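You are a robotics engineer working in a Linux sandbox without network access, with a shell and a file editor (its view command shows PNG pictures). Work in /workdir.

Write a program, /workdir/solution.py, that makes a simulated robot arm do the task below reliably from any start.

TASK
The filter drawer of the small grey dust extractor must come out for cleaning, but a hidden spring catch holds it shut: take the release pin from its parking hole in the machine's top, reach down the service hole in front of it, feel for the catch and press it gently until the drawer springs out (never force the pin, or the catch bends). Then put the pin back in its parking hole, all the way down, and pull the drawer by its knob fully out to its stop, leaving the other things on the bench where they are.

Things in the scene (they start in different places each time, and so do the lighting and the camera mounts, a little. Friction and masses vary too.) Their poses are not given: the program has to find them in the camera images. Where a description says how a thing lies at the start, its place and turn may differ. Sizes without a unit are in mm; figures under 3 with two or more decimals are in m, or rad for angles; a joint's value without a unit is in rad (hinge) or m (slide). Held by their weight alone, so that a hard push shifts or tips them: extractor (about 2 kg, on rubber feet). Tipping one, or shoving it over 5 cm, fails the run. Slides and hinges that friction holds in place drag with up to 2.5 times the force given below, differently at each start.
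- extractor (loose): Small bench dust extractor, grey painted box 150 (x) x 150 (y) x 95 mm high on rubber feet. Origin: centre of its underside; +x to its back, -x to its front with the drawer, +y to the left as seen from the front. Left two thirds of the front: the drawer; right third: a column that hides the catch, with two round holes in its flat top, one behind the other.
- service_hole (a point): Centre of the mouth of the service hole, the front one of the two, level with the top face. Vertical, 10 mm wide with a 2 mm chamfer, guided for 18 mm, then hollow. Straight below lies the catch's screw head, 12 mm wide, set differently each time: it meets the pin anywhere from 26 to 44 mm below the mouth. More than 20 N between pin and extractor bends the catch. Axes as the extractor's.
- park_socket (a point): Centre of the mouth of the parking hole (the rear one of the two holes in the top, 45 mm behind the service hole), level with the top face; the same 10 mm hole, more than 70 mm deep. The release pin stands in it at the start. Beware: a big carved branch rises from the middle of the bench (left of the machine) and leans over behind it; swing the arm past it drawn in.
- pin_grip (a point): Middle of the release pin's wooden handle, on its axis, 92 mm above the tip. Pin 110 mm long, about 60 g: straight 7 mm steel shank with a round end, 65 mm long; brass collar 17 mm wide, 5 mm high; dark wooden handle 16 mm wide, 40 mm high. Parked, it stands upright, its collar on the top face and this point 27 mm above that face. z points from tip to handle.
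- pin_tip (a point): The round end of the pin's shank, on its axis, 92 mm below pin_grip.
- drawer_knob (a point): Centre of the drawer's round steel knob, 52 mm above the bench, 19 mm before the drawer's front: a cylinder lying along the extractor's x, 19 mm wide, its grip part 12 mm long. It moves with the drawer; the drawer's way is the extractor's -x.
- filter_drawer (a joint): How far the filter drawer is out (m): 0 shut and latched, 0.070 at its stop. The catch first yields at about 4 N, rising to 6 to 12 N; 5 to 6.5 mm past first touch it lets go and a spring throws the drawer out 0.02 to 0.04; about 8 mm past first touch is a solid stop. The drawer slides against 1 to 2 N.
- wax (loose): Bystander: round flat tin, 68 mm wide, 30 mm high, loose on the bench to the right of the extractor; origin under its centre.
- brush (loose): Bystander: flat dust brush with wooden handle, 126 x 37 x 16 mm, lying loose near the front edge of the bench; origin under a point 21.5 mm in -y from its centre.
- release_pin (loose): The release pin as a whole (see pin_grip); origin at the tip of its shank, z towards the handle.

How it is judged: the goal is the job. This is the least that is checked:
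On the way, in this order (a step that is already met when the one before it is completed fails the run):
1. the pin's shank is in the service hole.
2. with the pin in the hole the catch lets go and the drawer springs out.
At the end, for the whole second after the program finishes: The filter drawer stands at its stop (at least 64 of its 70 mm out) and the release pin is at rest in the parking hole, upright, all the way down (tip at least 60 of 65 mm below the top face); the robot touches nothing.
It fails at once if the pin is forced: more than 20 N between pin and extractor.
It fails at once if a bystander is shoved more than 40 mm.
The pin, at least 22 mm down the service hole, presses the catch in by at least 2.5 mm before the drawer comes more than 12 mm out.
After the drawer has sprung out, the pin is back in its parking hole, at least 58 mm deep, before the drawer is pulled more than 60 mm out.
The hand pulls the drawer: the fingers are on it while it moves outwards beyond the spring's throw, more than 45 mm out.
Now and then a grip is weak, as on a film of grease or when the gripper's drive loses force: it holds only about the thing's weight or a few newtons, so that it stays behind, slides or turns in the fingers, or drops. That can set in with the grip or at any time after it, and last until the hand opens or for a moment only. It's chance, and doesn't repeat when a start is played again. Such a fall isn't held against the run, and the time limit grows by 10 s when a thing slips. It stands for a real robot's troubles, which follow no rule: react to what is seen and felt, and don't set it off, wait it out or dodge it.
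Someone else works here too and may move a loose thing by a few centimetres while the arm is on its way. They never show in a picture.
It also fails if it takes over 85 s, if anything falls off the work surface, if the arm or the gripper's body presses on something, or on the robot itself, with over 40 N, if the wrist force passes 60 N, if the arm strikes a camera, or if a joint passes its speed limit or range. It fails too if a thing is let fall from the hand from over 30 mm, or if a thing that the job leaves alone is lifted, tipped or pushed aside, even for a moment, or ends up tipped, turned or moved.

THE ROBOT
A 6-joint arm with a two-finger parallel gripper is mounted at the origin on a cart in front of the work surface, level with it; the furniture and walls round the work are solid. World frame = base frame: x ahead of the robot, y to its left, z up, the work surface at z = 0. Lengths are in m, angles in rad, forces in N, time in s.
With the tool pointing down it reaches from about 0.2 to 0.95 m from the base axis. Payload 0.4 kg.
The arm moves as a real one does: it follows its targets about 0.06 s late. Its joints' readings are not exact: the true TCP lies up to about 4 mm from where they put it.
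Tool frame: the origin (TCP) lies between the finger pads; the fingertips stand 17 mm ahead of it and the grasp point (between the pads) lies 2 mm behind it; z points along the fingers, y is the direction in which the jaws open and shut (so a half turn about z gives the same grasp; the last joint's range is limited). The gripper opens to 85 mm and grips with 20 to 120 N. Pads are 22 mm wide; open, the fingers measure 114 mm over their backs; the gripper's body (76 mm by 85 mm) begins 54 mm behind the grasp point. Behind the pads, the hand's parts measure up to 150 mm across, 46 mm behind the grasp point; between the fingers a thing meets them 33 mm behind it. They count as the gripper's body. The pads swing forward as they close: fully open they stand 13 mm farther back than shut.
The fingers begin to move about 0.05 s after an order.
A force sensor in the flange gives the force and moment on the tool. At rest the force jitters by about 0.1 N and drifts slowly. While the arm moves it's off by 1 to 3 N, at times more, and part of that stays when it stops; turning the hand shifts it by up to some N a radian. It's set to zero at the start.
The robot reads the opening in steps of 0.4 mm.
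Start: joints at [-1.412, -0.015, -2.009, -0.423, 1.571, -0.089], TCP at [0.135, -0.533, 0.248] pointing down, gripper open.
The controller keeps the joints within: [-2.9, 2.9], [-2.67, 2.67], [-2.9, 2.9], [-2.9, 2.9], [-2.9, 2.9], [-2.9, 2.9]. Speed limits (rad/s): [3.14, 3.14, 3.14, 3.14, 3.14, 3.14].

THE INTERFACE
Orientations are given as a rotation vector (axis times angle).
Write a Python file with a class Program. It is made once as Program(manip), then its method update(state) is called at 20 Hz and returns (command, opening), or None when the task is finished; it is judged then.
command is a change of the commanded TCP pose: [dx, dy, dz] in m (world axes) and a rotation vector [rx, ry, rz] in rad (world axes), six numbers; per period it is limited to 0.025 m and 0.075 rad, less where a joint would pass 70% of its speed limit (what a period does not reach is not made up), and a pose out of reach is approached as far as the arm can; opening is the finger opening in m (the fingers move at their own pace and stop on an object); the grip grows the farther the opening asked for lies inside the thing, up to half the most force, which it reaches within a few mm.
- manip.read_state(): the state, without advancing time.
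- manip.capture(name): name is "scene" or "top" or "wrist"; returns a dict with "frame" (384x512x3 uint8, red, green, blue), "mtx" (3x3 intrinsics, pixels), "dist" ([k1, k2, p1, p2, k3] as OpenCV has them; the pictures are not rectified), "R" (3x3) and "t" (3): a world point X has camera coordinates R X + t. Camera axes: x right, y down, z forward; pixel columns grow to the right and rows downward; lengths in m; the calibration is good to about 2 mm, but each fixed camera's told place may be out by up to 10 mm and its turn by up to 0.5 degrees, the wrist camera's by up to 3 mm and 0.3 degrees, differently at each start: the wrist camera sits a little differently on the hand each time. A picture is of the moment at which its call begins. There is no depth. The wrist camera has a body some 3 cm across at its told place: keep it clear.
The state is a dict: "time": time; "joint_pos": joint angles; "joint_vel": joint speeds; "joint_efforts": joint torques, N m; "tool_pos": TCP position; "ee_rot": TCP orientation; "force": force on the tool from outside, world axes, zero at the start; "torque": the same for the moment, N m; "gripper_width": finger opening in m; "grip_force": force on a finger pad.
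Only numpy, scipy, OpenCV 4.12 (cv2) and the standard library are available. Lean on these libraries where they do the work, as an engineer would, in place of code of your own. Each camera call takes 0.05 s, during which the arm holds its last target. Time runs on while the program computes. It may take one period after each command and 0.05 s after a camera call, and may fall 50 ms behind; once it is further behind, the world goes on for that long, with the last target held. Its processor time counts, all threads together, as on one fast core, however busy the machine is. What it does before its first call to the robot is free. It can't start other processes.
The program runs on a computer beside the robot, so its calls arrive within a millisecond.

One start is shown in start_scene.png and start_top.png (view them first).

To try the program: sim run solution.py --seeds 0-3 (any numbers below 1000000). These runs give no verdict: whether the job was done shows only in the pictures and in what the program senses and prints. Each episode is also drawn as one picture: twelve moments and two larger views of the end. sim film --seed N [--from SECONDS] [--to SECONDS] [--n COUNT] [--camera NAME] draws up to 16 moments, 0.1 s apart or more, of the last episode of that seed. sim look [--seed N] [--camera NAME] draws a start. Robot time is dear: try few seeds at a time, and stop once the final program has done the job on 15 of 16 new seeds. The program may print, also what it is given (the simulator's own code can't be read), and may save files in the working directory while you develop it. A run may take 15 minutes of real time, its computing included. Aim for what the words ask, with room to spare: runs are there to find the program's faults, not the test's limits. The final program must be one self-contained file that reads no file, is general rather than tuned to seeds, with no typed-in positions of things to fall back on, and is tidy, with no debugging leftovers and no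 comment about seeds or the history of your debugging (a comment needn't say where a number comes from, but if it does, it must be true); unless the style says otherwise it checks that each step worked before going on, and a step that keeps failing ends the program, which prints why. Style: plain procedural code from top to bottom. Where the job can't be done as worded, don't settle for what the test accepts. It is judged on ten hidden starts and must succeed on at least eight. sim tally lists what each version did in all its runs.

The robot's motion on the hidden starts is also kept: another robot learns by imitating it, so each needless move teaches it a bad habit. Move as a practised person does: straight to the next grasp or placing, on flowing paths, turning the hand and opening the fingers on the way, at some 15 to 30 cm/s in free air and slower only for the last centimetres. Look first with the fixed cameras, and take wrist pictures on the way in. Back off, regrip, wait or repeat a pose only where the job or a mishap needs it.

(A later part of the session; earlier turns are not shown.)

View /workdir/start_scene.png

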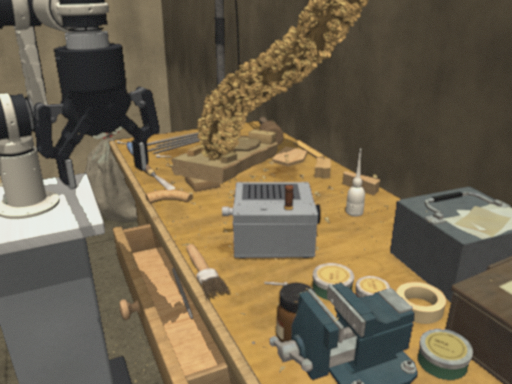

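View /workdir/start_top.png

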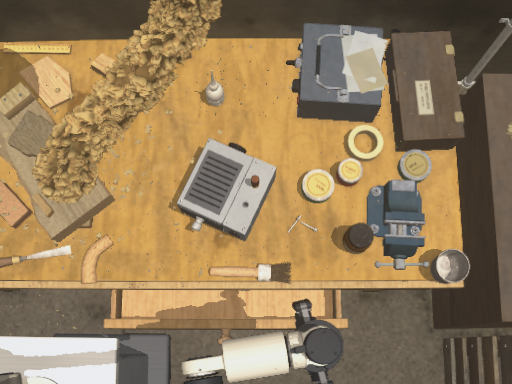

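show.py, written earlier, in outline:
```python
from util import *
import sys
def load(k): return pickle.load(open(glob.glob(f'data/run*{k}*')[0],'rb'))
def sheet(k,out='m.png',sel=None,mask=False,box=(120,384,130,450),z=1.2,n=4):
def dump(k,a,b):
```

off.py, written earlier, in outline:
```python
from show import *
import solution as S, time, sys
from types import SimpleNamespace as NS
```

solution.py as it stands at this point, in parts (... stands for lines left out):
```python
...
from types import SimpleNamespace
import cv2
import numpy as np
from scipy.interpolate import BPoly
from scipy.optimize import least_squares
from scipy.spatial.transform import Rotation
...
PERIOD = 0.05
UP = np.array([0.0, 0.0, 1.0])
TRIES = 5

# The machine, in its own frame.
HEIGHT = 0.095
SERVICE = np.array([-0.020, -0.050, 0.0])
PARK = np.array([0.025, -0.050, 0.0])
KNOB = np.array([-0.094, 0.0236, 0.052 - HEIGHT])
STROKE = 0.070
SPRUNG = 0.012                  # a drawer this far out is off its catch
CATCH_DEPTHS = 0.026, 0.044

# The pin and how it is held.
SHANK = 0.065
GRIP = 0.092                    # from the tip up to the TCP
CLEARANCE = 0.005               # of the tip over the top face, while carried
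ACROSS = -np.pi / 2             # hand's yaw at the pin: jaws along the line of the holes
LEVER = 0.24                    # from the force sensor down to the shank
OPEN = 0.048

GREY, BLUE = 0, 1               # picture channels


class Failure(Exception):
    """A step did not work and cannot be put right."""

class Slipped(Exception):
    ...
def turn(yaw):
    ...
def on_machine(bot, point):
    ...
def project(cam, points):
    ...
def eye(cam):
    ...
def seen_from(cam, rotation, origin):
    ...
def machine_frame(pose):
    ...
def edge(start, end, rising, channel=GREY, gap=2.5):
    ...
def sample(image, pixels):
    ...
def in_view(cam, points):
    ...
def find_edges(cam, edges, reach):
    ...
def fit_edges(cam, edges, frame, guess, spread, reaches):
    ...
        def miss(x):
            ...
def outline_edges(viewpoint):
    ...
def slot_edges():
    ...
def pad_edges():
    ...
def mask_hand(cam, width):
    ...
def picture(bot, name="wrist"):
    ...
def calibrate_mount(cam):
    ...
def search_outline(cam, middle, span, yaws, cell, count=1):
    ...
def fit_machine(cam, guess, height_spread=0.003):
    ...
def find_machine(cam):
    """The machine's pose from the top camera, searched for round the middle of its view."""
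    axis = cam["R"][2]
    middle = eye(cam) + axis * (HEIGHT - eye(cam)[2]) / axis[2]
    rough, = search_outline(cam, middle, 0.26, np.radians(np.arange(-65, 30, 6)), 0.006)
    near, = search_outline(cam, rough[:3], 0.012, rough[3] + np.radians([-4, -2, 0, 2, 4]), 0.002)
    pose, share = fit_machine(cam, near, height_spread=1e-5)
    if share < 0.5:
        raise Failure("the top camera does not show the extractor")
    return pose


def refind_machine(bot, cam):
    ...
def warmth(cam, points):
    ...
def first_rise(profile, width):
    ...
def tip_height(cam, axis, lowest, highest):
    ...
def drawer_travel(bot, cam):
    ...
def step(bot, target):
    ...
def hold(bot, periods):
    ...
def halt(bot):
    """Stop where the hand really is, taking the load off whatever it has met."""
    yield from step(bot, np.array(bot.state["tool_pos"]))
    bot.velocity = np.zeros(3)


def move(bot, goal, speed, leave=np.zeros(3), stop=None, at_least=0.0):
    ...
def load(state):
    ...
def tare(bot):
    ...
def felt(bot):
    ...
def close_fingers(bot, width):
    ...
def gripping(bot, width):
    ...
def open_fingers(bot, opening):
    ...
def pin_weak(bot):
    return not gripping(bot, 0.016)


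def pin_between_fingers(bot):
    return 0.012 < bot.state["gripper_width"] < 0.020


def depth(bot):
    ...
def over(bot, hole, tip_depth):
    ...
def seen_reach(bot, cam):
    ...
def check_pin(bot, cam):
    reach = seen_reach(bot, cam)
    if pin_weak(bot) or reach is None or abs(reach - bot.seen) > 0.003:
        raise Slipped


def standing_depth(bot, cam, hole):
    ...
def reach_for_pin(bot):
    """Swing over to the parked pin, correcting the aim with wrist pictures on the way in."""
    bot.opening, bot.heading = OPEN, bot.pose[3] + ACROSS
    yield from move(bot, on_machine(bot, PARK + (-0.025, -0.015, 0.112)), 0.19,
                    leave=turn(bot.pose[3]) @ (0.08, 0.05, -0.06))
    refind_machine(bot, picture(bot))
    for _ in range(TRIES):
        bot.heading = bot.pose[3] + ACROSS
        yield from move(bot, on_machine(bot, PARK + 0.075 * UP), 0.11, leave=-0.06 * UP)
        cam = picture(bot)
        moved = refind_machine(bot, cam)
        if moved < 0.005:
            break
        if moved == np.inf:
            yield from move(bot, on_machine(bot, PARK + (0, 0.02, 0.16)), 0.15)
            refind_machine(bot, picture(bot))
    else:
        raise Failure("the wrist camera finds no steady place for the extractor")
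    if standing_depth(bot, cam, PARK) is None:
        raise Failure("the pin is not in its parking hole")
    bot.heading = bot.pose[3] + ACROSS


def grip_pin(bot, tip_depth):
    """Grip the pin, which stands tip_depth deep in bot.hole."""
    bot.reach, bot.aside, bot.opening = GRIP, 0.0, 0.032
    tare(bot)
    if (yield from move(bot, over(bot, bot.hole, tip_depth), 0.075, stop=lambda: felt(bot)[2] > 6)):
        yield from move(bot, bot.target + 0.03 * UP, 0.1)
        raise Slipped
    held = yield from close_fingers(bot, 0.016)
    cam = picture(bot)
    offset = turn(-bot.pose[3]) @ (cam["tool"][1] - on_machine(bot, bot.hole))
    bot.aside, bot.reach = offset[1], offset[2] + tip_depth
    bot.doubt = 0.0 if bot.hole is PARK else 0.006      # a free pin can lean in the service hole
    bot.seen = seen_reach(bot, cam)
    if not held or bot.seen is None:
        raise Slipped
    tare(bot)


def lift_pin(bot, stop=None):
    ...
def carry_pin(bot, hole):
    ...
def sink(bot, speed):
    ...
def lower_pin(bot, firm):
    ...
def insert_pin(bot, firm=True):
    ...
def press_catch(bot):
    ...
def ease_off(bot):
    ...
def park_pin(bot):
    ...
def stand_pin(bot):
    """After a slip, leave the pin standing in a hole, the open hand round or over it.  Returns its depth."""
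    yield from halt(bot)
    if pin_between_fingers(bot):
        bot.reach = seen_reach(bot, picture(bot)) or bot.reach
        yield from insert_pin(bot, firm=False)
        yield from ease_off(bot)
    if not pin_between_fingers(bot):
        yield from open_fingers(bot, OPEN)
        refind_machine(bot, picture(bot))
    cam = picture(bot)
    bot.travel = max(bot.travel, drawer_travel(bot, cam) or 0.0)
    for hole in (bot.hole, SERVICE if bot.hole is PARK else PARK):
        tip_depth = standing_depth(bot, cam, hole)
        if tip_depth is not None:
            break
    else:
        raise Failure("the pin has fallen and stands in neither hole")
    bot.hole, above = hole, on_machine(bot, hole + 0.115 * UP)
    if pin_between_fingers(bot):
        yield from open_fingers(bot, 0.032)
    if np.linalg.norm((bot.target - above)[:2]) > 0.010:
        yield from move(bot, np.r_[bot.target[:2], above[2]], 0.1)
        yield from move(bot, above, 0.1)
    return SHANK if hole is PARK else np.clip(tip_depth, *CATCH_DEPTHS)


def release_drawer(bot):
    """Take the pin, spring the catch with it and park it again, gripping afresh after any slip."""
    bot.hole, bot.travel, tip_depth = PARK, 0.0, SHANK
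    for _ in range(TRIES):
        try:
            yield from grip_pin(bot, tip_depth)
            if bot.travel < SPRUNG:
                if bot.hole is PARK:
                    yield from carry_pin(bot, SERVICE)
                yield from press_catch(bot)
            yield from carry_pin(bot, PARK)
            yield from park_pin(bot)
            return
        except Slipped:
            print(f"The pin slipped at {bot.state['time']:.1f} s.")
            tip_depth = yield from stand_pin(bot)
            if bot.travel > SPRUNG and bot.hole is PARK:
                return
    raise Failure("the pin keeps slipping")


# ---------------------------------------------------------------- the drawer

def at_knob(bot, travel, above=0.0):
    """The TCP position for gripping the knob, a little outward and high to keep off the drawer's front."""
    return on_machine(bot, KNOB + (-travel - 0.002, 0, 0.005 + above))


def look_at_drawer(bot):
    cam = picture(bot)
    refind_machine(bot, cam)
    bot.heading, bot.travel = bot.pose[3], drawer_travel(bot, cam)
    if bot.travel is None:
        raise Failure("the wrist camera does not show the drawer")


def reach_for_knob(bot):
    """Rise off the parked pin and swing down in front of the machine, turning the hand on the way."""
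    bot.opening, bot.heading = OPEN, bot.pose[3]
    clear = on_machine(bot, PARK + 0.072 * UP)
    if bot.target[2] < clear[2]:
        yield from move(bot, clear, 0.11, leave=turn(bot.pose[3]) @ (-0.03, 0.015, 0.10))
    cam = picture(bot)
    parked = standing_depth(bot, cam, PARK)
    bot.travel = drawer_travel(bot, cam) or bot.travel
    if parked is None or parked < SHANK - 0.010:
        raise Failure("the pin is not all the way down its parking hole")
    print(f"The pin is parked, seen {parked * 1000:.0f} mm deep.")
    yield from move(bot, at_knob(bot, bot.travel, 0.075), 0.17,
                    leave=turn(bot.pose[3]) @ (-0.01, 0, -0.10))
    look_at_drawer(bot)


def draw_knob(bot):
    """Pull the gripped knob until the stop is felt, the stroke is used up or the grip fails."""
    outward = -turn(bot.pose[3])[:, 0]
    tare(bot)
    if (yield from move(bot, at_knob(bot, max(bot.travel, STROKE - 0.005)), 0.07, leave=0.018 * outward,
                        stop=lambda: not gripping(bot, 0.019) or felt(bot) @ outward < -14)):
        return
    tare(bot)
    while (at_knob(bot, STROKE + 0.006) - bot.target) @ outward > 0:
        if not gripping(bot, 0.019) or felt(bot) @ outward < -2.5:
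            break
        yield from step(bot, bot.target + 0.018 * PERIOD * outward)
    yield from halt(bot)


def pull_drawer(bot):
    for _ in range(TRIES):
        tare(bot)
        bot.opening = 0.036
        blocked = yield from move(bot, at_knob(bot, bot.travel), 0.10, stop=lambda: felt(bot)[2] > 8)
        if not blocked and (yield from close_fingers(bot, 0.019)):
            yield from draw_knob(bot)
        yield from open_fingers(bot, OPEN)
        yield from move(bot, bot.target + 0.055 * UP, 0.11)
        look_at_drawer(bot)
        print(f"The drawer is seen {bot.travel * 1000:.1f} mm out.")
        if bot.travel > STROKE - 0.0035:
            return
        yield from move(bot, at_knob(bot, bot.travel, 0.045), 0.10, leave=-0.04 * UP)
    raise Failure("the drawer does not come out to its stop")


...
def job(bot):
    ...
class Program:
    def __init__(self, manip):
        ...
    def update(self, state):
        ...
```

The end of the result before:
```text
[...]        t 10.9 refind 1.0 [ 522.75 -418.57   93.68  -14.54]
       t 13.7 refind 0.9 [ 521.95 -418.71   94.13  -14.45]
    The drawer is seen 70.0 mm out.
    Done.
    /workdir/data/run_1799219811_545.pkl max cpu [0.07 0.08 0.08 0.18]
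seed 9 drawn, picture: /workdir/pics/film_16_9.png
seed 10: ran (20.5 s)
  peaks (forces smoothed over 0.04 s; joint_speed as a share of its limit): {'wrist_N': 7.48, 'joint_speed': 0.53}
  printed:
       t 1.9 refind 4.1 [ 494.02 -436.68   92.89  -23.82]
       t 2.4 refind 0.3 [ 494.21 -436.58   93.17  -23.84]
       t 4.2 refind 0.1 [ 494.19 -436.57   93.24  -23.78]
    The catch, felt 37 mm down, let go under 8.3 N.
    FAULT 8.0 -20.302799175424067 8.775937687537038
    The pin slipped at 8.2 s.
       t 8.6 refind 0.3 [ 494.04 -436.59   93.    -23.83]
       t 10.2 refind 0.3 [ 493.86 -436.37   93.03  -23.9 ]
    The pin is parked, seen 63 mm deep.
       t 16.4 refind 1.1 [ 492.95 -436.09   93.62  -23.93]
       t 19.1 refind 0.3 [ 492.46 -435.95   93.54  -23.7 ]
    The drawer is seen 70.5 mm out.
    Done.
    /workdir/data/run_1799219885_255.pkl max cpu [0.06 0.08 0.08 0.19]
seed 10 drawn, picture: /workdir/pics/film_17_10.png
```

```bash
cd /workdir; python3 -c "
from show import *
plot(['_074','_111','_545','_255']);dump('_255',7.8,9.6);sheet('_255','m2.png',sel=range(6,14));sheet('_074','m3.png',sel=range(5,13))
cv2.imwrite('m2.png',np.vstack([cv2.imread('m2.png'),cv2.imread('m3.png')]))"
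```

View /workdir/m.png

View /workdir/m2.png

```text
7.80 [ 455.5 -474.5  151.1] [ -0.5   0.7 -16.3] d 34.8 F [ 0.4 -0.3 -1.4] w 14.4 g 59
7.85 [ 455.  -474.4  155.4] [ -0.9   0.8 -18.9] d 30.6 F [ 2.1 -2.4 -2.4] w 14.4 g 59
7.90 [ 455.  -474.8  162.4] [ -0.8   0.2 -18.3] d 23.6 F [ 1.  -1.  -1.7] w 14.4 g 59
7.95 [ 454.9 -475.2  170. ] [ -0.7  -0.3 -15.8] d 16.0 F [ 0.4 -0.1 -0.4] w 14.4 g 59
8.00 [ 454.8 -475.5  177.2] [ -0.7  -0.8 -12. ] d 8.8 F [ 0.3 -0.1 -0.4] w 14.4 g 59
8.05 [ 454.9 -475.9  183.5] [-0.6 -1.2 -7.2] d 2.5 F [0.2 0.  0.4] w 14.4 g 58
8.10 [ 455.  -476.2  188.2] [-0.5 -1.6 -2.8] d -2.2 F [ 0.3 -0.2  0.9] w 16.5 g 58
8.15 [ 455.4 -476.3  190.9] [0. 0. 0.] d -5.0 F [ 0.3 -0.1  1.3] w 16.5 g 58
8.25 [ 455.5 -475.7  191.4] [0.2 0.5 1.5] d 28.8 F [ 0.1 -0.1  0. ] w 16.5 g 58
8.35 [ 456.4 -476.2  192.8] [1.  0.1 3.8] d 27.5 F [ 0.3 -0.   1.3] w 16.5 g 0
8.40 [ 456.4 -476.2  192.4] [1.1 0.1 3.5] d 27.8 F [ 0.2 -0.1  0.5] w 10.4 g 0
8.45 [ 456.6 -476.3  191.9] [ 1.2 -0.   2.9] d 28.4 F [ 0.2 -0.   0.1] w 7.9 g 0
8.50 [ 456.7 -476.4  191.6] [ 1.3 -0.2  2.7] d 28.6 F [ 0.2 -0.   0.2] w 14.0 g 0
8.55 [ 456.8 -476.5  191.5] [ 1.4 -0.3  2.7] d -6.4 F [0.  0.  0.4] w 21.5 g 0
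8.70 [ 456.8 -476.7  190.9] [ 1.4 -0.5  3.3] d -5.9 F [0.  0.1 0.6] w 43.8 g 0
8.75 [ 456.8 -477.   190.7] [ 1.5 -0.9  5.8] d -5.7 F [-0.   0.   0.5] w 39.5 g 0
8.80 [ 457.1 -477.5  190.1] [ 1.7 -1.6  9.4] d -5.1 F [ 0.1 -0.   0.3] w 33.0 g 0
8.85 [ 457.3 -477.8  188.1] [ 1.9 -2.1 13.1] d -3.1 F [ 0.  -0.1  0.9] w 32.0 g 0
8.90 [ 457.2 -477.7  183.8] [ 1.8 -2.3 15.4] d 1.2 F [0.1 0.1 1. ] w 32.0 g 0
8.95 [ 456.9 -477.3  177.7] [ 1.5 -2.2 16.2] d 7.3 F [ 0.  -0.   0.2] w 32.0 g 0
9.00 [ 456.5 -476.9  170.6] [ 1.1 -2.  15.6] d 14.4 F [-0.  -0.1  0.3] w 32.0 g 0
9.05 [ 456.2 -476.4  163.1] [ 0.6 -1.8 13.8] d 21.9 F [-0.   0.  -0.1] w 32.0 g 0
9.10 [ 455.8 -476.   156.1] [ 0.3 -1.6 11.1] d 28.9 F [-0.1  0.  -0.2] w 32.0 g 0
9.15 [ 455.6 -475.7  150.1] [ 0.  -1.4  7.7] d 34.9 F [0.  0.1 0.1] w 32.0 g 0
9.20 [ 455.4 -475.4  145.4] [-0.2 -1.2  4.2] d 39.6 F [ 0. -0. -1.] w 32.0 g 0
9.25 [ 455.3 -475.3  142.5] [-0.3 -1.1  1.5] d 42.5 F [-0.   0.  -0.1] w 32.0 g 0
9.30 [ 455.3 -475.4  141.3] [-0.2 -1.1  0.3] d 43.7 F [ 0.  -0.1 -0.6] w 32.0 g 0
9.35 [ 455.5 -475.5  141.4] [-0.1 -1.3  0.3] d 43.7 F [ 0.  -0.1 -0.6] w 32.0 g 0
9.40 [ 455.6 -475.6  141.5] [ 0.  -1.4  0.5] d 43.5 F [ 0.  -0.1 -0.1] w 26.2 g 0
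9.45 [ 455.6 -475.6  141.5] [ 0.1 -1.3  0.5] d 43.5 F [-0.  -0.1 -0.3] w 18.7 g 0
9.50 [ 455.7 -475.6  141.5] [ 0.1 -1.3  0.2] d 44.0 F [-0.6  0.4  0.8] w 14.7 g 58
9.60 [ 455.6 -475.6  141.5] [ 0.1 -1.3 -1.5] d 44.0 F [-0.4  0.3  0.7] w 14.7 g 58
```

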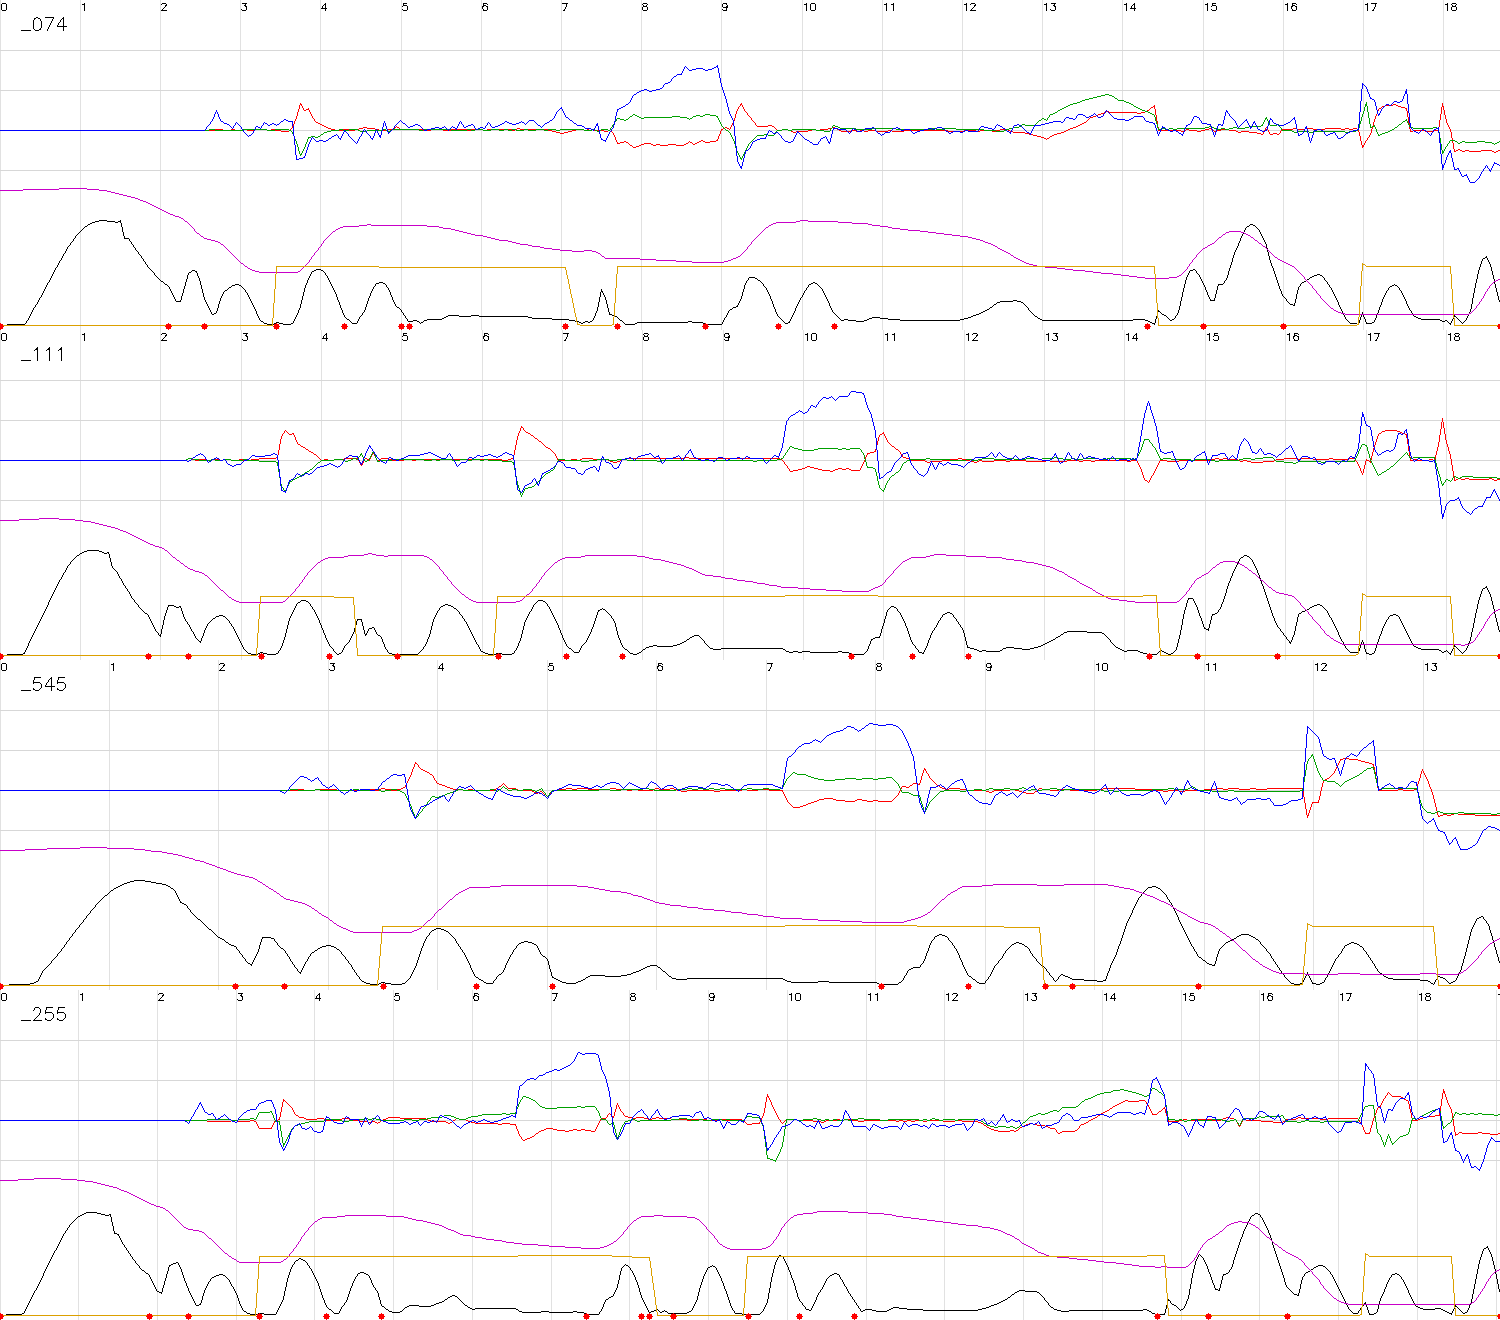

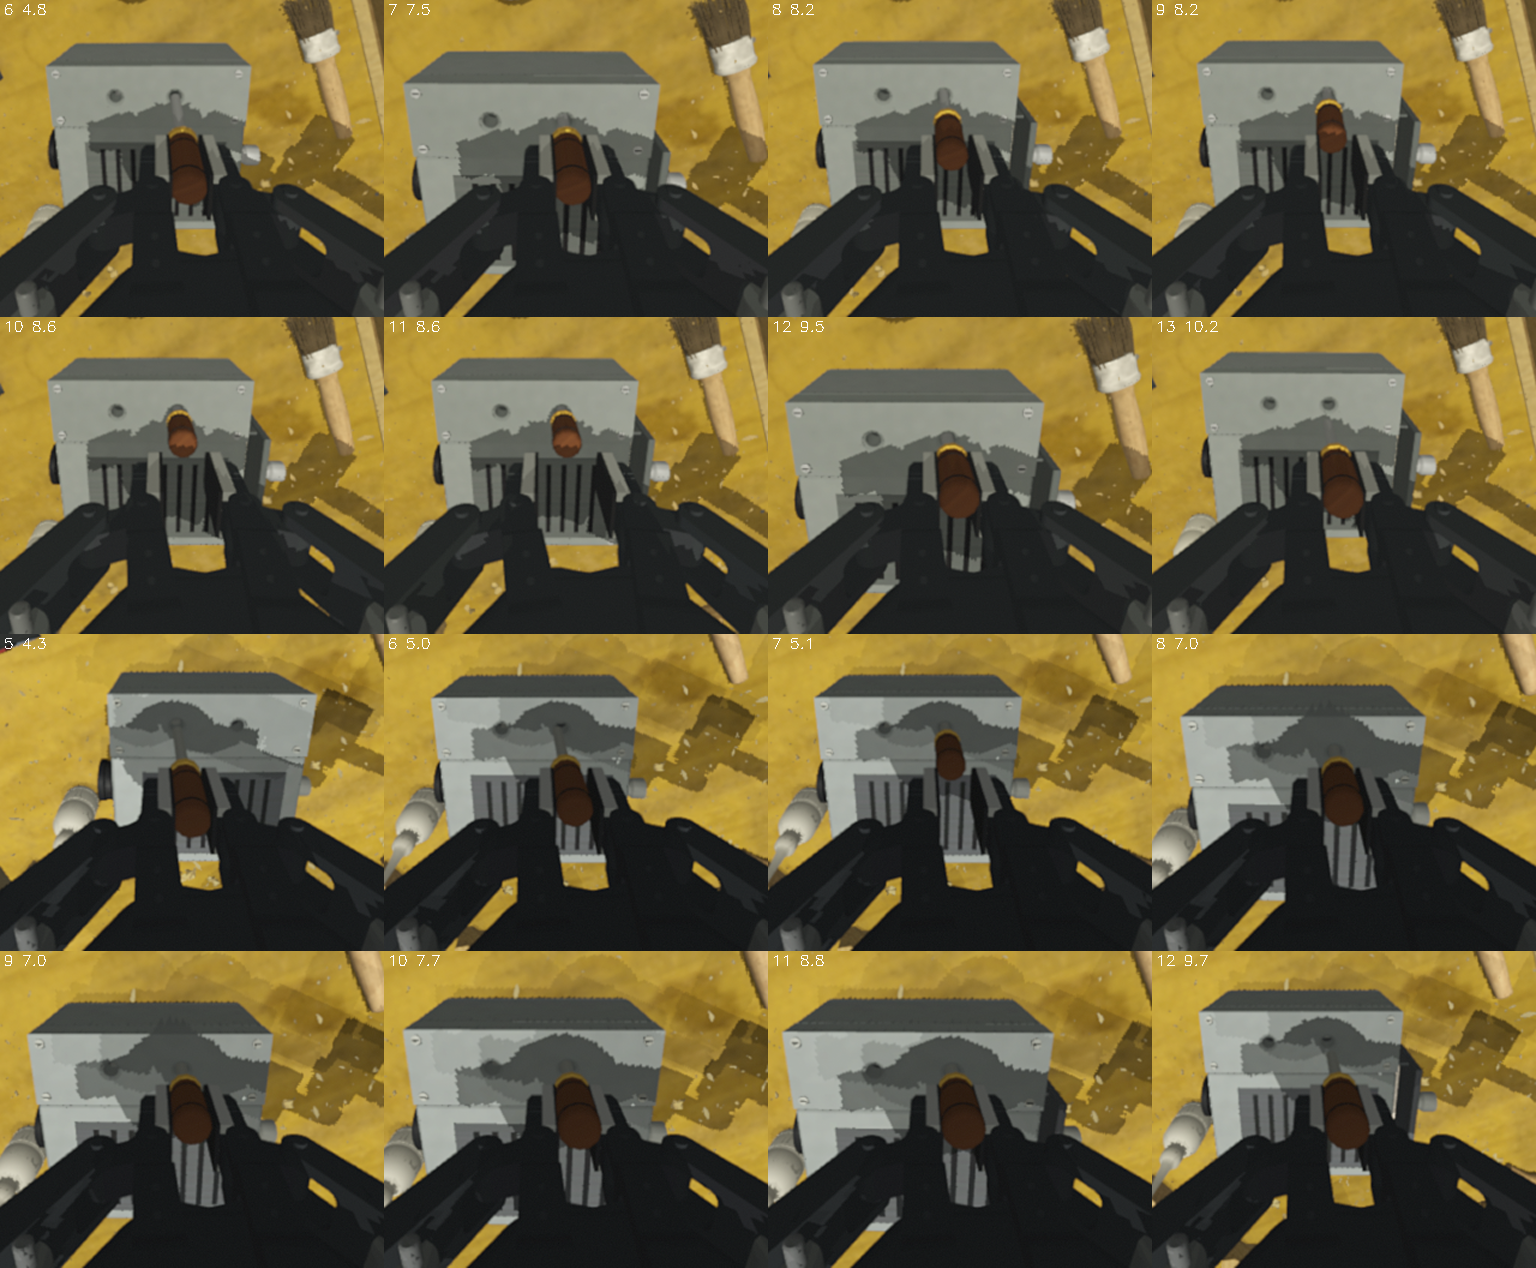

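```bash
cd /workdir; python3 -c "
from show import *
import off, solution as S
from types import SimpleNamespace as NS
for k,a,b in(('_074',11.6,14.5),('_255',12.3,14.9)):
  log,pics=load(k);L=[l for l in log if a<l['time']<b];F0=np.mean([l['force'] for l in L[:6]],0);M0=np.mean([l['torque'] for l in L[:6]],0)
  for l in L[::2]:print('%.2f d %.1f'%(l['time'],l['depth']*1e3),np.round(l['force']-F0,1),np.round(l['torque']-M0,2),np.round(l['felt'],1),np.round(l['target']*1e3,1),np.round(l['tool_pos']*1e3,1))
  for p in pics:
    if a<p['time']<b+.5:print(p['time'],S.standing_depth(NS(pose=p['pose']),off.prep(p),S.PARK))
"
```

```text
11.65 d 4.4 [ 0.3 -0.   0.1] [ 0. -0. -0.] [-0.1  0.1  0.1] [ 525.4 -430.1  179.7] [ 525.7 -431.2  181.8]
11.75 d 5.8 [ 0.  -0.2  0.3] [-0.01 -0.01 -0.  ] [-0.1  0.1  0.3] [ 525.4 -430.1  178.3] [ 525.7 -431.2  180.4]
11.85 d 7.2 [-0.1 -0.1 -0.4] [ 0.    0.01 -0.  ] [-0.1  0.1 -0.4] [ 525.4 -430.1  176.9] [ 525.8 -431.1  179. ]
11.95 d 8.6 [ 0.  -0.  -0.1] [-0.01  0.01  0.  ] [-0.1  0.1 -0.1] [ 525.4 -430.1  175. ] [ 525.9 -431.   177.6]
12.05 d 10.4 [-0.1  0.  -0.1] [-0.01 -0.    0.01] [-0.1  0.1 -0.1] [ 525.4 -430.1  172.4] [ 526.  -430.9  175.8]
12.15 d 13.0 [ 0.  -0.2 -0.1] [-0.02 -0.    0.01] [-0.1  0.1 -0.1] [ 525.4 -430.1  168.9] [ 526.  -430.9  173.2]
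12.25 d 16.4 [ 0.6 -0.   0.5] [-0.03 -0.01  0.  ] [-0.1  0.   0.5] [ 525.4 -430.1  164.1] [ 526.  -430.9  169.7]
12.35 d 21.2 [-0.3 -0.2  0.2] [-0.04  0.    0.  ] [-0.1 -0.   0.2] [ 525.4 -430.1  157.6] [ 525.9 -431.   165. ]
12.45 d 27.6 [-0.5 -0.7  0.7] [-0.08  0.   -0.01] [-0.1 -0.2  0.7] [ 525.4 -430.1  150.6] [ 526.  -431.   158.6]
12.55 d 34.7 [-0.1  0.2 -0.1] [-0.02 -0.05  0.02] [ 0.1  0.1 -0.1] [ 525.4 -430.1  143.6] [ 526.1 -430.9  151.4]
12.65 d 41.9 [-0.2  1.2  0.6] [ 0.05  0.05 -0.  ] [-0.3  0.3  0.6] [ 525.4 -430.1  136.7] [ 526.4 -430.2  144.3]
12.75 d 48.9 [0.  0.7 0.3] [ 0.12  0.04 -0.  ] [-0.3  0.7  0.3] [ 525.4 -430.1  132.2] [ 526.7 -429.6  137.3]
12.85 d 53.7 [-0.4  1.  -0.6] [ 0.11  0.1  -0.01] [-0.5  0.6 -0.6] [ 525.4 -430.1  129.9] [ 527.1 -428.8  132.5]
12.95 d 56.0 [-1.2  1.5  0.5] [ 0.22  0.18 -0.  ] [-0.9  1.1  0.5] [ 525.4 -430.   128.5] [ 527.4 -428.7  130.2]
13.05 d 57.2 [-1.   1.9  0.8] [ 0.25  0.25 -0.01] [-1.2  1.2  0.8] [ 525.3 -429.9  127.1] [ 527.5 -428.6  129. ]
13.15 d 58.4 [-0.8  2.5  1. ] [ 0.47  0.12 -0.01] [-0.6  2.1  1. ] [ 525.3 -429.7  125.7] [ 527.4 -428.6  127.8]
13.25 d 59.7 [-0.1  3.1  0.9] [ 0.62  0.04 -0.  ] [-0.3  2.7  0.9] [ 525.3 -429.4  124.3] [ 527.3 -428.6  126.5]
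13.35 d 61.0 [0.3 3.5 1.4] [ 0.73 -0.06  0.01] [0.2 3.2 1.4] [ 525.3 -429.   122.9] [ 527.2 -428.5  125.1]
13.45 d 62.3 [1.  3.8 2. ] [ 0.81 -0.18 -0.01] [0.6 3.5 2. ] [ 525.3 -428.5  121.5] [ 527.2 -428.4  123.9]
13.55 d 63.6 [1.5 4.  1.5] [ 0.87 -0.29  0.02] [1.1 3.8 1.5] [ 525.3 -428.   120.1] [ 527.1 -428.2  122.6]
13.65 d 64.9 [1.9 4.3 2.1] [ 0.94 -0.43  0.  ] [1.7 4.1 2.1] [ 525.5 -427.5  118.7] [ 527.  -428.1  121.3]
13.75 d 66.2 [2.4 5.  1.7] [ 1.   -0.52  0.02] [2.1 4.3 1.7] [ 525.7 -426.9  117.3] [ 526.9 -427.9  120. ]
13.85 d 67.5 [3.  4.9 1.9] [ 1.   -0.56  0.01] [2.2 4.3 1.9] [ 526.  -426.3  115.9] [ 526.9 -427.7  118.7]
13.95 d 68.8 [2.2 4.1 1.3] [ 0.86 -0.54  0.01] [2.1 3.7 1.3] [ 526.2 -425.8  114.5] [ 527.  -427.5  117.3]
14.05 d 70.2 [3.2 3.9 1.2] [ 0.8  -0.54  0.03] [2.1 3.5 1.2] [ 526.5 -425.3  113.1] [ 527.1 -427.2  116. ]
14.15 d 71.7 [2.4 3.1 1.7] [ 0.68 -0.54  0.02] [2.1 3.  1.7] [ 526.7 -424.9  111.7] [ 527.1 -426.9  114.5]
14.25 d 73.3 [2.4 2.5 1.7] [ 0.55 -0.54  0.01] [2.1 2.4 1.7] [ 527.1 -426.6  112.9] [ 527.1 -426.6  112.9]
14.40 d 74.0 [3.8 1.7 0.8] [ 0.39 -0.75  0.02] [3.  1.8 0.8] [ 527.1 -426.6  112.9] [ 527.1 -426.4  112.2]
14.3 0.06574999999999998
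12.35 d 7.9 [ 1.   0.2 -0.6] [ 0.08 -0.1  -0.  ] [-0.2  0.  -0.8] [ 496.  -493.3  175.4] [ 496.6 -494.   177.7]
12.45 d 9.4 [0.3 0.1 0.2] [ 0.06 -0.06  0.  ] [-0.3 -0.  -0. ] [ 496.  -493.3  173.2] [ 496.6 -494.1  176.2]
12.55 d 11.4 [-1.  -0.4 -0.3] [-0.11  0.1  -0.  ] [-1.  -0.7 -0.5] [ 496.  -493.3  170.2] [ 496.3 -494.5  174.1]
12.65 d 14.4 [-0.6 -0.3 -0.5] [-0.16  0.19  0.01] [-1.4 -0.9 -0.7] [ 495.8 -493.3  166.2] [ 496.2 -494.4  171.1]
12.75 d 18.5 [-0.6 -0.8  0.9] [-0.13  0.21  0.  ] [-1.4 -0.8  0.7] [ 495.7 -493.4  160.6] [ 496.2 -494.4  167.1]
12.85 d 24.0 [-0.4 -1.4  0.3] [-0.14  0.19  0.01] [-1.4 -0.9  0.1] [ 495.6 -493.4  153.6] [ 496.2 -494.4  161.5]
12.95 d 31.1 [-0.4 -0.3  0.2] [-0.12  0.12  0.01] [-1.1 -0.8 -0.1] [ 495.5 -493.5  146.6] [ 496.2 -494.2  154.4]
13.05 d 38.4 [-0.6  0.6 -0.5] [ 0.05  0.   -0.  ] [-0.6 -0.1 -0.7] [ 495.5 -493.5  139.6] [ 496.3 -493.8  147.1]
13.15 d 45.5 [-0.3  1.4 -0.3] [0.21 0.01 0.  ] [-0.6  0.6 -0.5] [ 495.5 -493.5  133.7] [ 496.6 -493.4  140. ]
13.25 d 51.6 [-0.   1.5 -0.9] [0.23 0.03 0.01] [-0.7  0.7 -1.1] [ 495.4 -493.4  130.4] [ 496.9 -492.8  133.9]
13.35 d 55.0 [-0.8  1.7 -0.5] [ 0.31  0.11 -0.  ] [-1.   1.  -0.7] [ 495.4 -493.4  128.7] [ 497.2 -492.5  130.6]
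13.45 d 56.4 [-1.1  1.7 -0.1] [0.31 0.25 0.01] [-1.6  1.  -0.3] [ 495.3 -493.3  127.3] [ 497.5 -492.2  129.1]
13.55 d 57.6 [-1.   2.4  1. ] [ 0.46  0.21 -0.01] [-1.5  1.6  0.8] [ 495.1 -493.2  125.9] [ 497.5 -492.2  128. ]
13.65 d 58.9 [-1.5  1.8  0.1] [0.43 0.2  0.01] [-1.4  1.5 -0.1] [ 495.  -493.   124.5] [ 497.4 -492.2  126.7]
13.75 d 60.2 [-0.3  3.4  0.5] [0.6  0.   0.01] [-0.6  2.2  0.3] [ 495.  -492.8  123.1] [ 497.2 -492.2  125.3]
13.85 d 61.6 [0.6 3.  0.6] [ 0.72 -0.12  0.01] [-0.1  2.7  0.4] [ 495.  -492.4  121.7] [ 497.1 -492.1  124. ]
13.95 d 62.9 [1.1 3.9 0.8] [ 0.83 -0.25  0.01] [0.5 3.2 0.6] [ 495.  -492.1  120.3] [ 497.  -492.   122.7]
14.05 d 64.2 [1.7 4.4 0.8] [ 0.88 -0.4   0.01] [1.1 3.4 0.6] [ 495.  -491.6  118.9] [ 496.9 -491.9  121.4]
14.15 d 65.4 [2.5 4.8 0.8] [ 0.94 -0.53 -0.  ] [1.6 3.7 0.6] [ 495.2 -491.1  117.5] [ 496.8 -491.7  120.1]
14.25 d 66.8 [3.3 5.  1.2] [ 0.97 -0.68  0.02] [2.2 3.8 0.9] [ 495.4 -490.6  116.1] [ 496.7 -491.6  118.8]
14.35 d 68.1 [2.7 5.1 1.2] [ 0.93 -0.7   0.03] [2.3 3.6 1. ] [ 495.7 -490.1  114.7] [ 496.7 -491.4  117.5]
14.45 d 69.5 [2.6 4.  1.1] [ 0.85 -0.69  0.03] [2.3 3.3 0.9] [ 496.  -489.7  113.3] [ 496.8 -491.2  116.1]
14.55 d 70.9 [2.9 3.6 0.9] [ 0.76 -0.71  0.03] [2.4 2.9 0.7] [ 496.2 -489.3  111.9] [ 496.8 -490.9  114.6]
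14.65 d 71.7 [0.9 5.9 5.1] [ 1.01 -0.3   0.  ] [0.7 3.9 4.9] [ 497.  -490.9  113.9] [ 497.  -490.9  113.9]
14.80 d 71.7 [2.1 4.8 3.2] [ 0.78 -0.5   0.01] [1.5 3.  3. ] [ 497.  -490.9  113.9] [ 497.1 -491.   113.9]
14.7 0.06649999999999998
15.35 0.06274999999999997
```

```bash
cd /workdir; python3 - <<'E'
s=open('solution.py').read()
def rep(a,b):
    global s
    assert s.count(a)==1,a
    s=s.replace(a,b)
rep("""    bot.reach, bot.aside, bot.opening = GRIP, 0.0, 0.032
""","""    bot.reach, bot.aside = GRIP, 0.0
    if bot.hole is PARK:
        bot.opening = NARROW
""")
rep("yield from open_fingers(bot, 0.032)","yield from open_fingers(bot, NARROW)")
rep("bot.opening = 0.036","bot.opening = NARROW")
rep("OPEN = 0.048\n","OPEN, NARROW = 0.048, 0.034     # finger openings: on the way, and round a thing\n")
rep("else 0.006      #","else 0.008      #")
rep("""    if not pin_between_fingers(bot):
        yield from open_fingers(bot, OPEN)
        refind_machine(bot, picture(bot))
    cam = picture(bot)
""","""    if not pin_between_fingers(bot):
        yield from open_fingers(bot, OPEN)
    cam = picture(bot)
    refind_machine(bot, cam)
""")
open('solution.py','w').write(s)
E
mk(){ cat solution.py dbg.py > f_$1.py; sed "s/COND/$2/;s/DUR/$3/;s/WIDTH/$4/" fault.py >> f_$1.py; }
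mk E "not out_ and d > -3 and x < -15" 0.3 0.018
mk F "x < -135" 0.5 0.022
sim run f_E.py --seeds 4;  sim run f_F.py --seeds 11
```

```text
seed 4: ran (18.7 s)
  peaks (forces smoothed over 0.04 s; joint_speed as a share of its limit): {'wrist_N': 8.41, 'joint_speed': 0.54}
  printed:
       t 2.0 refind 10.1 [ 520.91 -387.12   92.82  -24.65]
       t 2.5 refind 0.5 [ 521.26 -386.79   92.54  -24.82]
       t 4.3 refind 0.2 [ 521.3  -386.91   92.68  -24.87]
    FAULT 5.35 -18.89131537595116 -2.7741246560743784
    The pin slipped at 5.7 s.
       t 6.0 refind 0.2 [ 521.06 -386.93   92.77  -24.77]
    The catch, felt 30 mm down, let go under 7.2 N.
       t 8.4 refind 0.1 [ 520.93 -386.9    92.65  -24.69]
    The pin is parked, seen 64 mm deep.
       t 14.5 refind 0.9 [ 520.17 -386.44   92.85  -24.72]
       t 17.2 refind 0.6 [ 519.35 -386.1    92.74  -24.39]
    The drawer is seen 70.0 mm out.
    Done.
    /workdir/data/run_1799220026_567.pkl max cpu [0.07 0.07 0.07 0.23]
seed 4 drawn, picture: /workdir/pics/film_18_4.png
1 run
seed 11: ran (19.8 s, 0.05 s of it while the program computed)
  peaks (forces smoothed over 0.04 s; joint_speed as a share of its limit): {'wrist_N': 9.73, 'joint_speed': 0.55}
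  printed:
       t 1.8 refind 11.9 [ 479.14 -405.     92.97  -25.71]
       t 2.4 refind 0.2 [ 478.96 -404.97   93.01  -25.72]
    The pin slipped at 3.5 s.
       t 4.2 refind 1.4 [ 479.2  -405.11   94.43  -25.85]
       t 5.5 refind 0.6 [ 478.68 -404.89   94.09  -25.73]
    The catch, felt 27 mm down, let go under 8.0 N.
       t 8.9 refind 0.4 [ 478.21 -405.     94.09  -25.69]
    The pin is parked, seen 63 mm deep.
       t 13.3 refind 0.5 [ 478.29 -404.81   94.39  -25.43]
    FAULT 14.8 -137.78283759489238 128.06724909036055
       t 16.1 refind 0.8 [ 477.74 -405.29   94.7   -25.47]
    The drawer is seen 53.0 mm out.
       t 18.4 refind 0.2 [ 477.61 -405.12   94.75  -25.4 ]
    The drawer is seen 70.0 mm out.
    Done.
    /workdir/data/run_1799220121_487.pkl max cpu [0.07 0.07 0.07 0.23]
seed 11 drawn, picture: /workdir/pics/film_19_11.png
1 run
```

```bash
cd /workdir; python3 -c "
from show import *
plot(['0026_567','_487']);dump('_487',3,4.7);sheet('0026_567','m2.png',sel=range(6,14))
cv2.imwrite('m.png',np.vstack([cv2.imread('m.png'),cv2.imread('m2.png')[:,:1500]]))"
```

View /workdir/m.png

```text
3.00 [ 480.2 -461.4  121.3] [ 0.4 -0.5  1.3] d 63.7 F [-0.1  0.1 -0.6] w 34.1 g 0
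3.05 [ 480.1 -461.6  120.5] [ 0.3 -0.8  0.5] d 64.5 F [-0.1  0.1 -0.5] w 34.1 g 0
3.10 [ 480.1 -461.9  120.5] [ 0.3 -1.   0.5] d 64.5 F [-0.1  0.1 -0.6] w 34.1 g 0
3.15 [ 480.  -462.1  120.6] [ 0.2 -1.2  0.6] d 64.4 F [-0.1  0.1 -0.5] w 28.0 g 0
3.20 [ 479.9 -462.2  120.6] [ 0.1 -1.3  0.6] d 64.4 F [-0.1  0.  -0.4] w 20.8 g 0
3.25 [ 480.  -462.3  120.8] [ 0.2 -1.4  0.7] d 65.0 F [ 0.   0.  -0.1] w 14.4 g 59
3.35 [ 480.  -462.4  120.8] [ 0.2 -1.5 -0.3] d 65.0 F [ 0.2 -0.1  1.1] w 14.4 g 58
3.40 [ 480.  -462.4  120.8] [ 0.2 -1.5 -2.7] d 65.0 F [ 0.1 -0.1  1.2] w 14.4 g 58
3.45 [ 479.8 -462.2  120.8] [ 0.1 -1.3 -6.5] d 65.0 F [ 0.4 -0.3  1.4] w 14.4 g 58
3.50 [ 479.1 -461.3  121.1] [0. 0. 0.] d 64.7 F [ 0.9 -0.8 -1.6] w 15.4 g 18
3.55 [ 479.5 -460.8  122.9] [0. 0. 0.] d 62.9 F [0.2 0.  2.4] w 15.8 g 3
3.60 [ 479.5 -461.   122.2] [ 0.  -0.2  0. ] d 64.3 F [ 0.2 -0.1 -0.9] w 15.8 g 2
3.70 [ 479.8 -460.7  122.3] [0.3 0.1 0.8] d 64.2 F [ 0.   0.1 -0.5] w 15.8 g 2
3.75 [ 480.  -461.   122.7] [ 0.5 -0.2  1.9] d 63.8 F [-0.   0.1 -0.1] w 15.8 g 2
3.80 [ 480.  -461.4  122.8] [ 0.5 -0.5  2.7] d 63.7 F [-0.   0.1 -0.4] w 15.8 g 2
3.85 [ 480.2 -461.6  122.8] [ 0.7 -0.8  3.4] d 63.7 F [-0.1  0.1  0.5] w 15.8 g 2
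3.90 [ 480.4 -461.8  122.4] [ 0.9 -1.   3.7] d 64.1 F [-0.3  0.2  0. ] w 15.8 g 2
3.95 [ 480.4 -462.   121.8] [ 0.9 -1.2  3.8] d 64.7 F [-0.5  0.3  0.7] w 15.8 g 2
4.00 [ 480.4 -462.2  121.1] [ 0.9 -1.4  3.8] d 65.4 F [-0.6  0.4  0.8] w 15.8 g 2
4.05 [ 480.2 -462.5  120.3] [ 0.7 -1.7  3.7] d 66.2 F [-0.3  0.2  0.7] w 15.8 g 2
4.10 [ 480.  -462.8  119.4] [0. 0. 0.] d 67.1 F [0.  0.  0.4] w 15.8 g 2
4.15 [ 479.8 -462.9  118.7] [-0.2 -0.1 -0.7] d 69.2 F [ 0.2 -0.  -0.1] w 15.8 g 2
4.30 [ 479.6 -462.9  118.8] [-0.3 -0.1 -0.6] d 69.1 F [ 0.1 -0.   0.1] w 15.8 g 2
4.35 [ 479.6 -462.9  118.9] [-0.3 -0.2 -0.6] d 69.1 F [0.  0.  0.2] w 21.9 g 0
4.40 [ 479.6 -463.1  119. ] [-0.3 -1.2 -1.4] d 67.4 F [-0.   0.   0.3] w 29.1 g 0
4.45 [ 479.6 -463.3  119.2] [-0.3 -2.3 -2.2] d 67.2 F [ 0.  -0.1  0.5] w 33.7 g 0
4.50 [ 479.3 -463.   119. ] [-0.6 -2.  -2.5] d 67.5 F [-0.   0.1 -0.6] w 34.1 g 0
4.55 [ 479.3 -463.   119.8] [-0.6 -2.  -1.7] d 66.7 F [-0.1 -0.1  0.2] w 34.1 g 0
4.60 [ 479.6 -462.7  120.3] [-0.3 -1.7 -1.2] d 66.2 F [ 0.1  0.1 -0. ] w 28.0 g 0
4.65 [ 479.8 -462.4  120.4] [-0.1 -1.4 -1.1] d 66.1 F [ 0.   0.  -0.3] w 20.8 g 0
4.70 [ 480.1 -462.2  120.7] [ 0.2 -1.2 -0.9] d 65.0 F [-0.  -0.4 -0.6] w 14.4 g 59
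```

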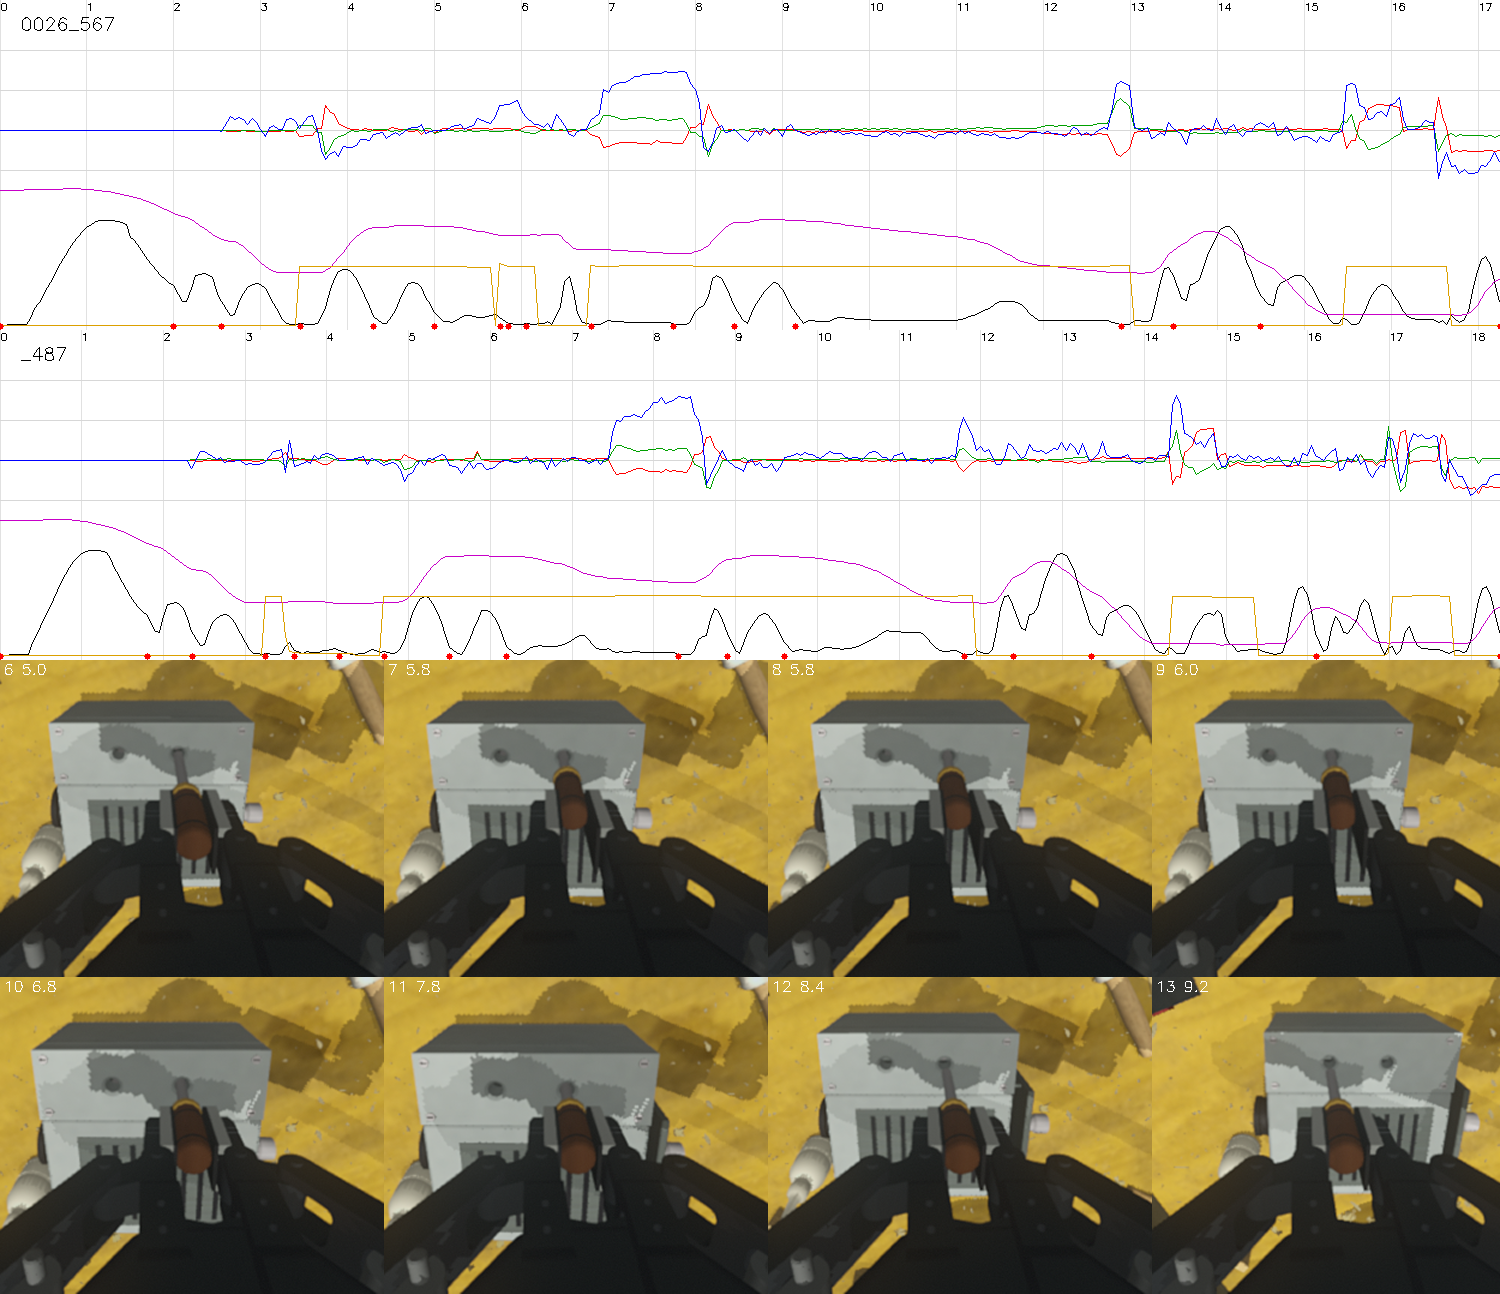

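```bash
cd /workdir; python3 - <<'E'
s=open('solution.py').read()
def rep(a,b):
    global s
    assert s.count(a)==1,a
    s=s.replace(a,b)
rep('''    """Stop where the hand really is, taking the load off whatever it has met."""
    yield from step(bot, np.array(bot.state["tool_pos"]))
''','''    """Take the target back to where the hand has got to, easing the load on whatever it has met."""
    way = bot.velocity / max(np.linalg.norm(bot.velocity), 1e-6)
    yield from step(bot, bot.target - way * (way @ (bot.target - bot.state["tool_pos"])))
''')
rep("""    held = yield from close_fingers(bot, 0.016)
""","""    tare(bot)
    held = yield from close_fingers(bot, HANDLE)
""")
rep("""        raise Slipped
    tare(bot)


def lift_pin""","""        raise Slipped


def lift_pin""")
rep("gripping(bot, 0.016)","gripping(bot, HANDLE)")
rep("""    return 0.012 < bot.state["gripper_width"] < 0.020""","""    return abs(bot.state["gripper_width"] - HANDLE) < 0.004""")
s=s.replace("(bot, 0.019)","(bot, KNOB_WIDTH)")
rep("SHANK = 0.065\n","SHANK = 0.065                   # its length\nHANDLE = 0.016                  # its width\n")
rep("STROKE = 0.070\n","KNOB_WIDTH = 0.019\nSTROKE = 0.070\n")
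rep("SPRUNG = 0.012 ","SPRUNG = 0.014 ")
rep('''def look_at_drawer(bot):
    cam = picture(bot)
    refind_machine(bot, cam)
''','''def look_at_drawer(bot):
    """Update the machine's pose and the drawer's travel.  Returns how far the machine moved."""
    cam = picture(bot)
    moved = refind_machine(bot, cam)
''')
rep('''does not show the drawer")
''','''does not show the drawer")
    return moved
''')
rep('''    yield from move(bot, at_knob(bot, bot.travel, 0.075), 0.17,
                    leave=turn(bot.pose[3]) @ (-0.01, 0, -0.10))
    look_at_drawer(bot)
''','''    for _ in range(TRIES):
        yield from move(bot, at_knob(bot, bot.travel, 0.075), 0.17, leave=-0.10 * UP)
        if look_at_drawer(bot) < 0.007:
            return
    raise Failure("the wrist camera finds no steady place for the extractor")
''')
rep('''searched for round the middle of its view."""''','''anywhere mid-view with its drawer roughly facing the robot."""''')
rep('''def pull_drawer(bot):
''','''def pull_drawer(bot):
    """Grip the knob, pull, let go and look; again if the drawer is short of its stop."""
''')
open('solution.py','w').write(s)
E
for s in $(seq 100 129); do f=$(sim look --seed $s --camera top | awk '{print $2}'); mv $f looks/t$s.png; done
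cat > stats.py <<'E'
from show import *
import off, solution as S
from types import SimpleNamespace as NS
log,pics=load('_875');T=[]
for f in sorted(glob.glob('looks/t*')):
    c=off.prep(dict(pics[0],frame=cv2.imread(f)[...,::-1]));p=S.find_machine(c);print(np.round(p*[1e3,1e3,1e3,57.3]),round(S.fit_machine(c,p,1e-5)[1],2),end='; ')
print()
R=[];fr=S.first_rise
def f(p,w):
    o=fr(p,w);R.append(o[1]);return o
S.first_rise=f
for fn in sorted(glob.glob('data/run*'))[2:]:
    log,pics=pickle.load(open(fn,'rb'));sh=[];pr=[];dr=[]
    for p in pics[2:]:
        if p['name']!='wrist':continue
        c=off.prep(p);b=NS(pose=p['pose'].copy(),aside=0.);S.refind_machine(b,c);sh.append(S.fit_machine(c,b.pose)[1])
        S.drawer_travel(b,c);dr.append(R[-1])
        if p['width']<.02 and p['width']>.012:S.seen_reach(b,c);pr.append(R[-1])
    print(fn[-8:],'share',np.round(sh,2),'pin',round(min(pr),2),'drawer',round(min(dr),2))
E
python3 stats.py
```

```text
[ 458. -391.   95.  -21.] 0.63; 
Traceback (most recent call last):
  File "/workdir/stats.py", line 6, in <module>
    c=off.prep(dict(pics[0],frame=cv2.imread(f)[...,::-1]));p=S.find_machine(c);print(np.round(p*[1e3,1e3,1e3,57.3]),round(S.fit_machine(c,p,1e-5)[1],2),end='; ')
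                                                              ~~~~~~~~~~~~~~^^^
  File "/workdir/solution.py", line 271, in find_machine
    raise Failure("the top camera does not show the extractor")
solution.Failure: the top camera does not show the extractor
```

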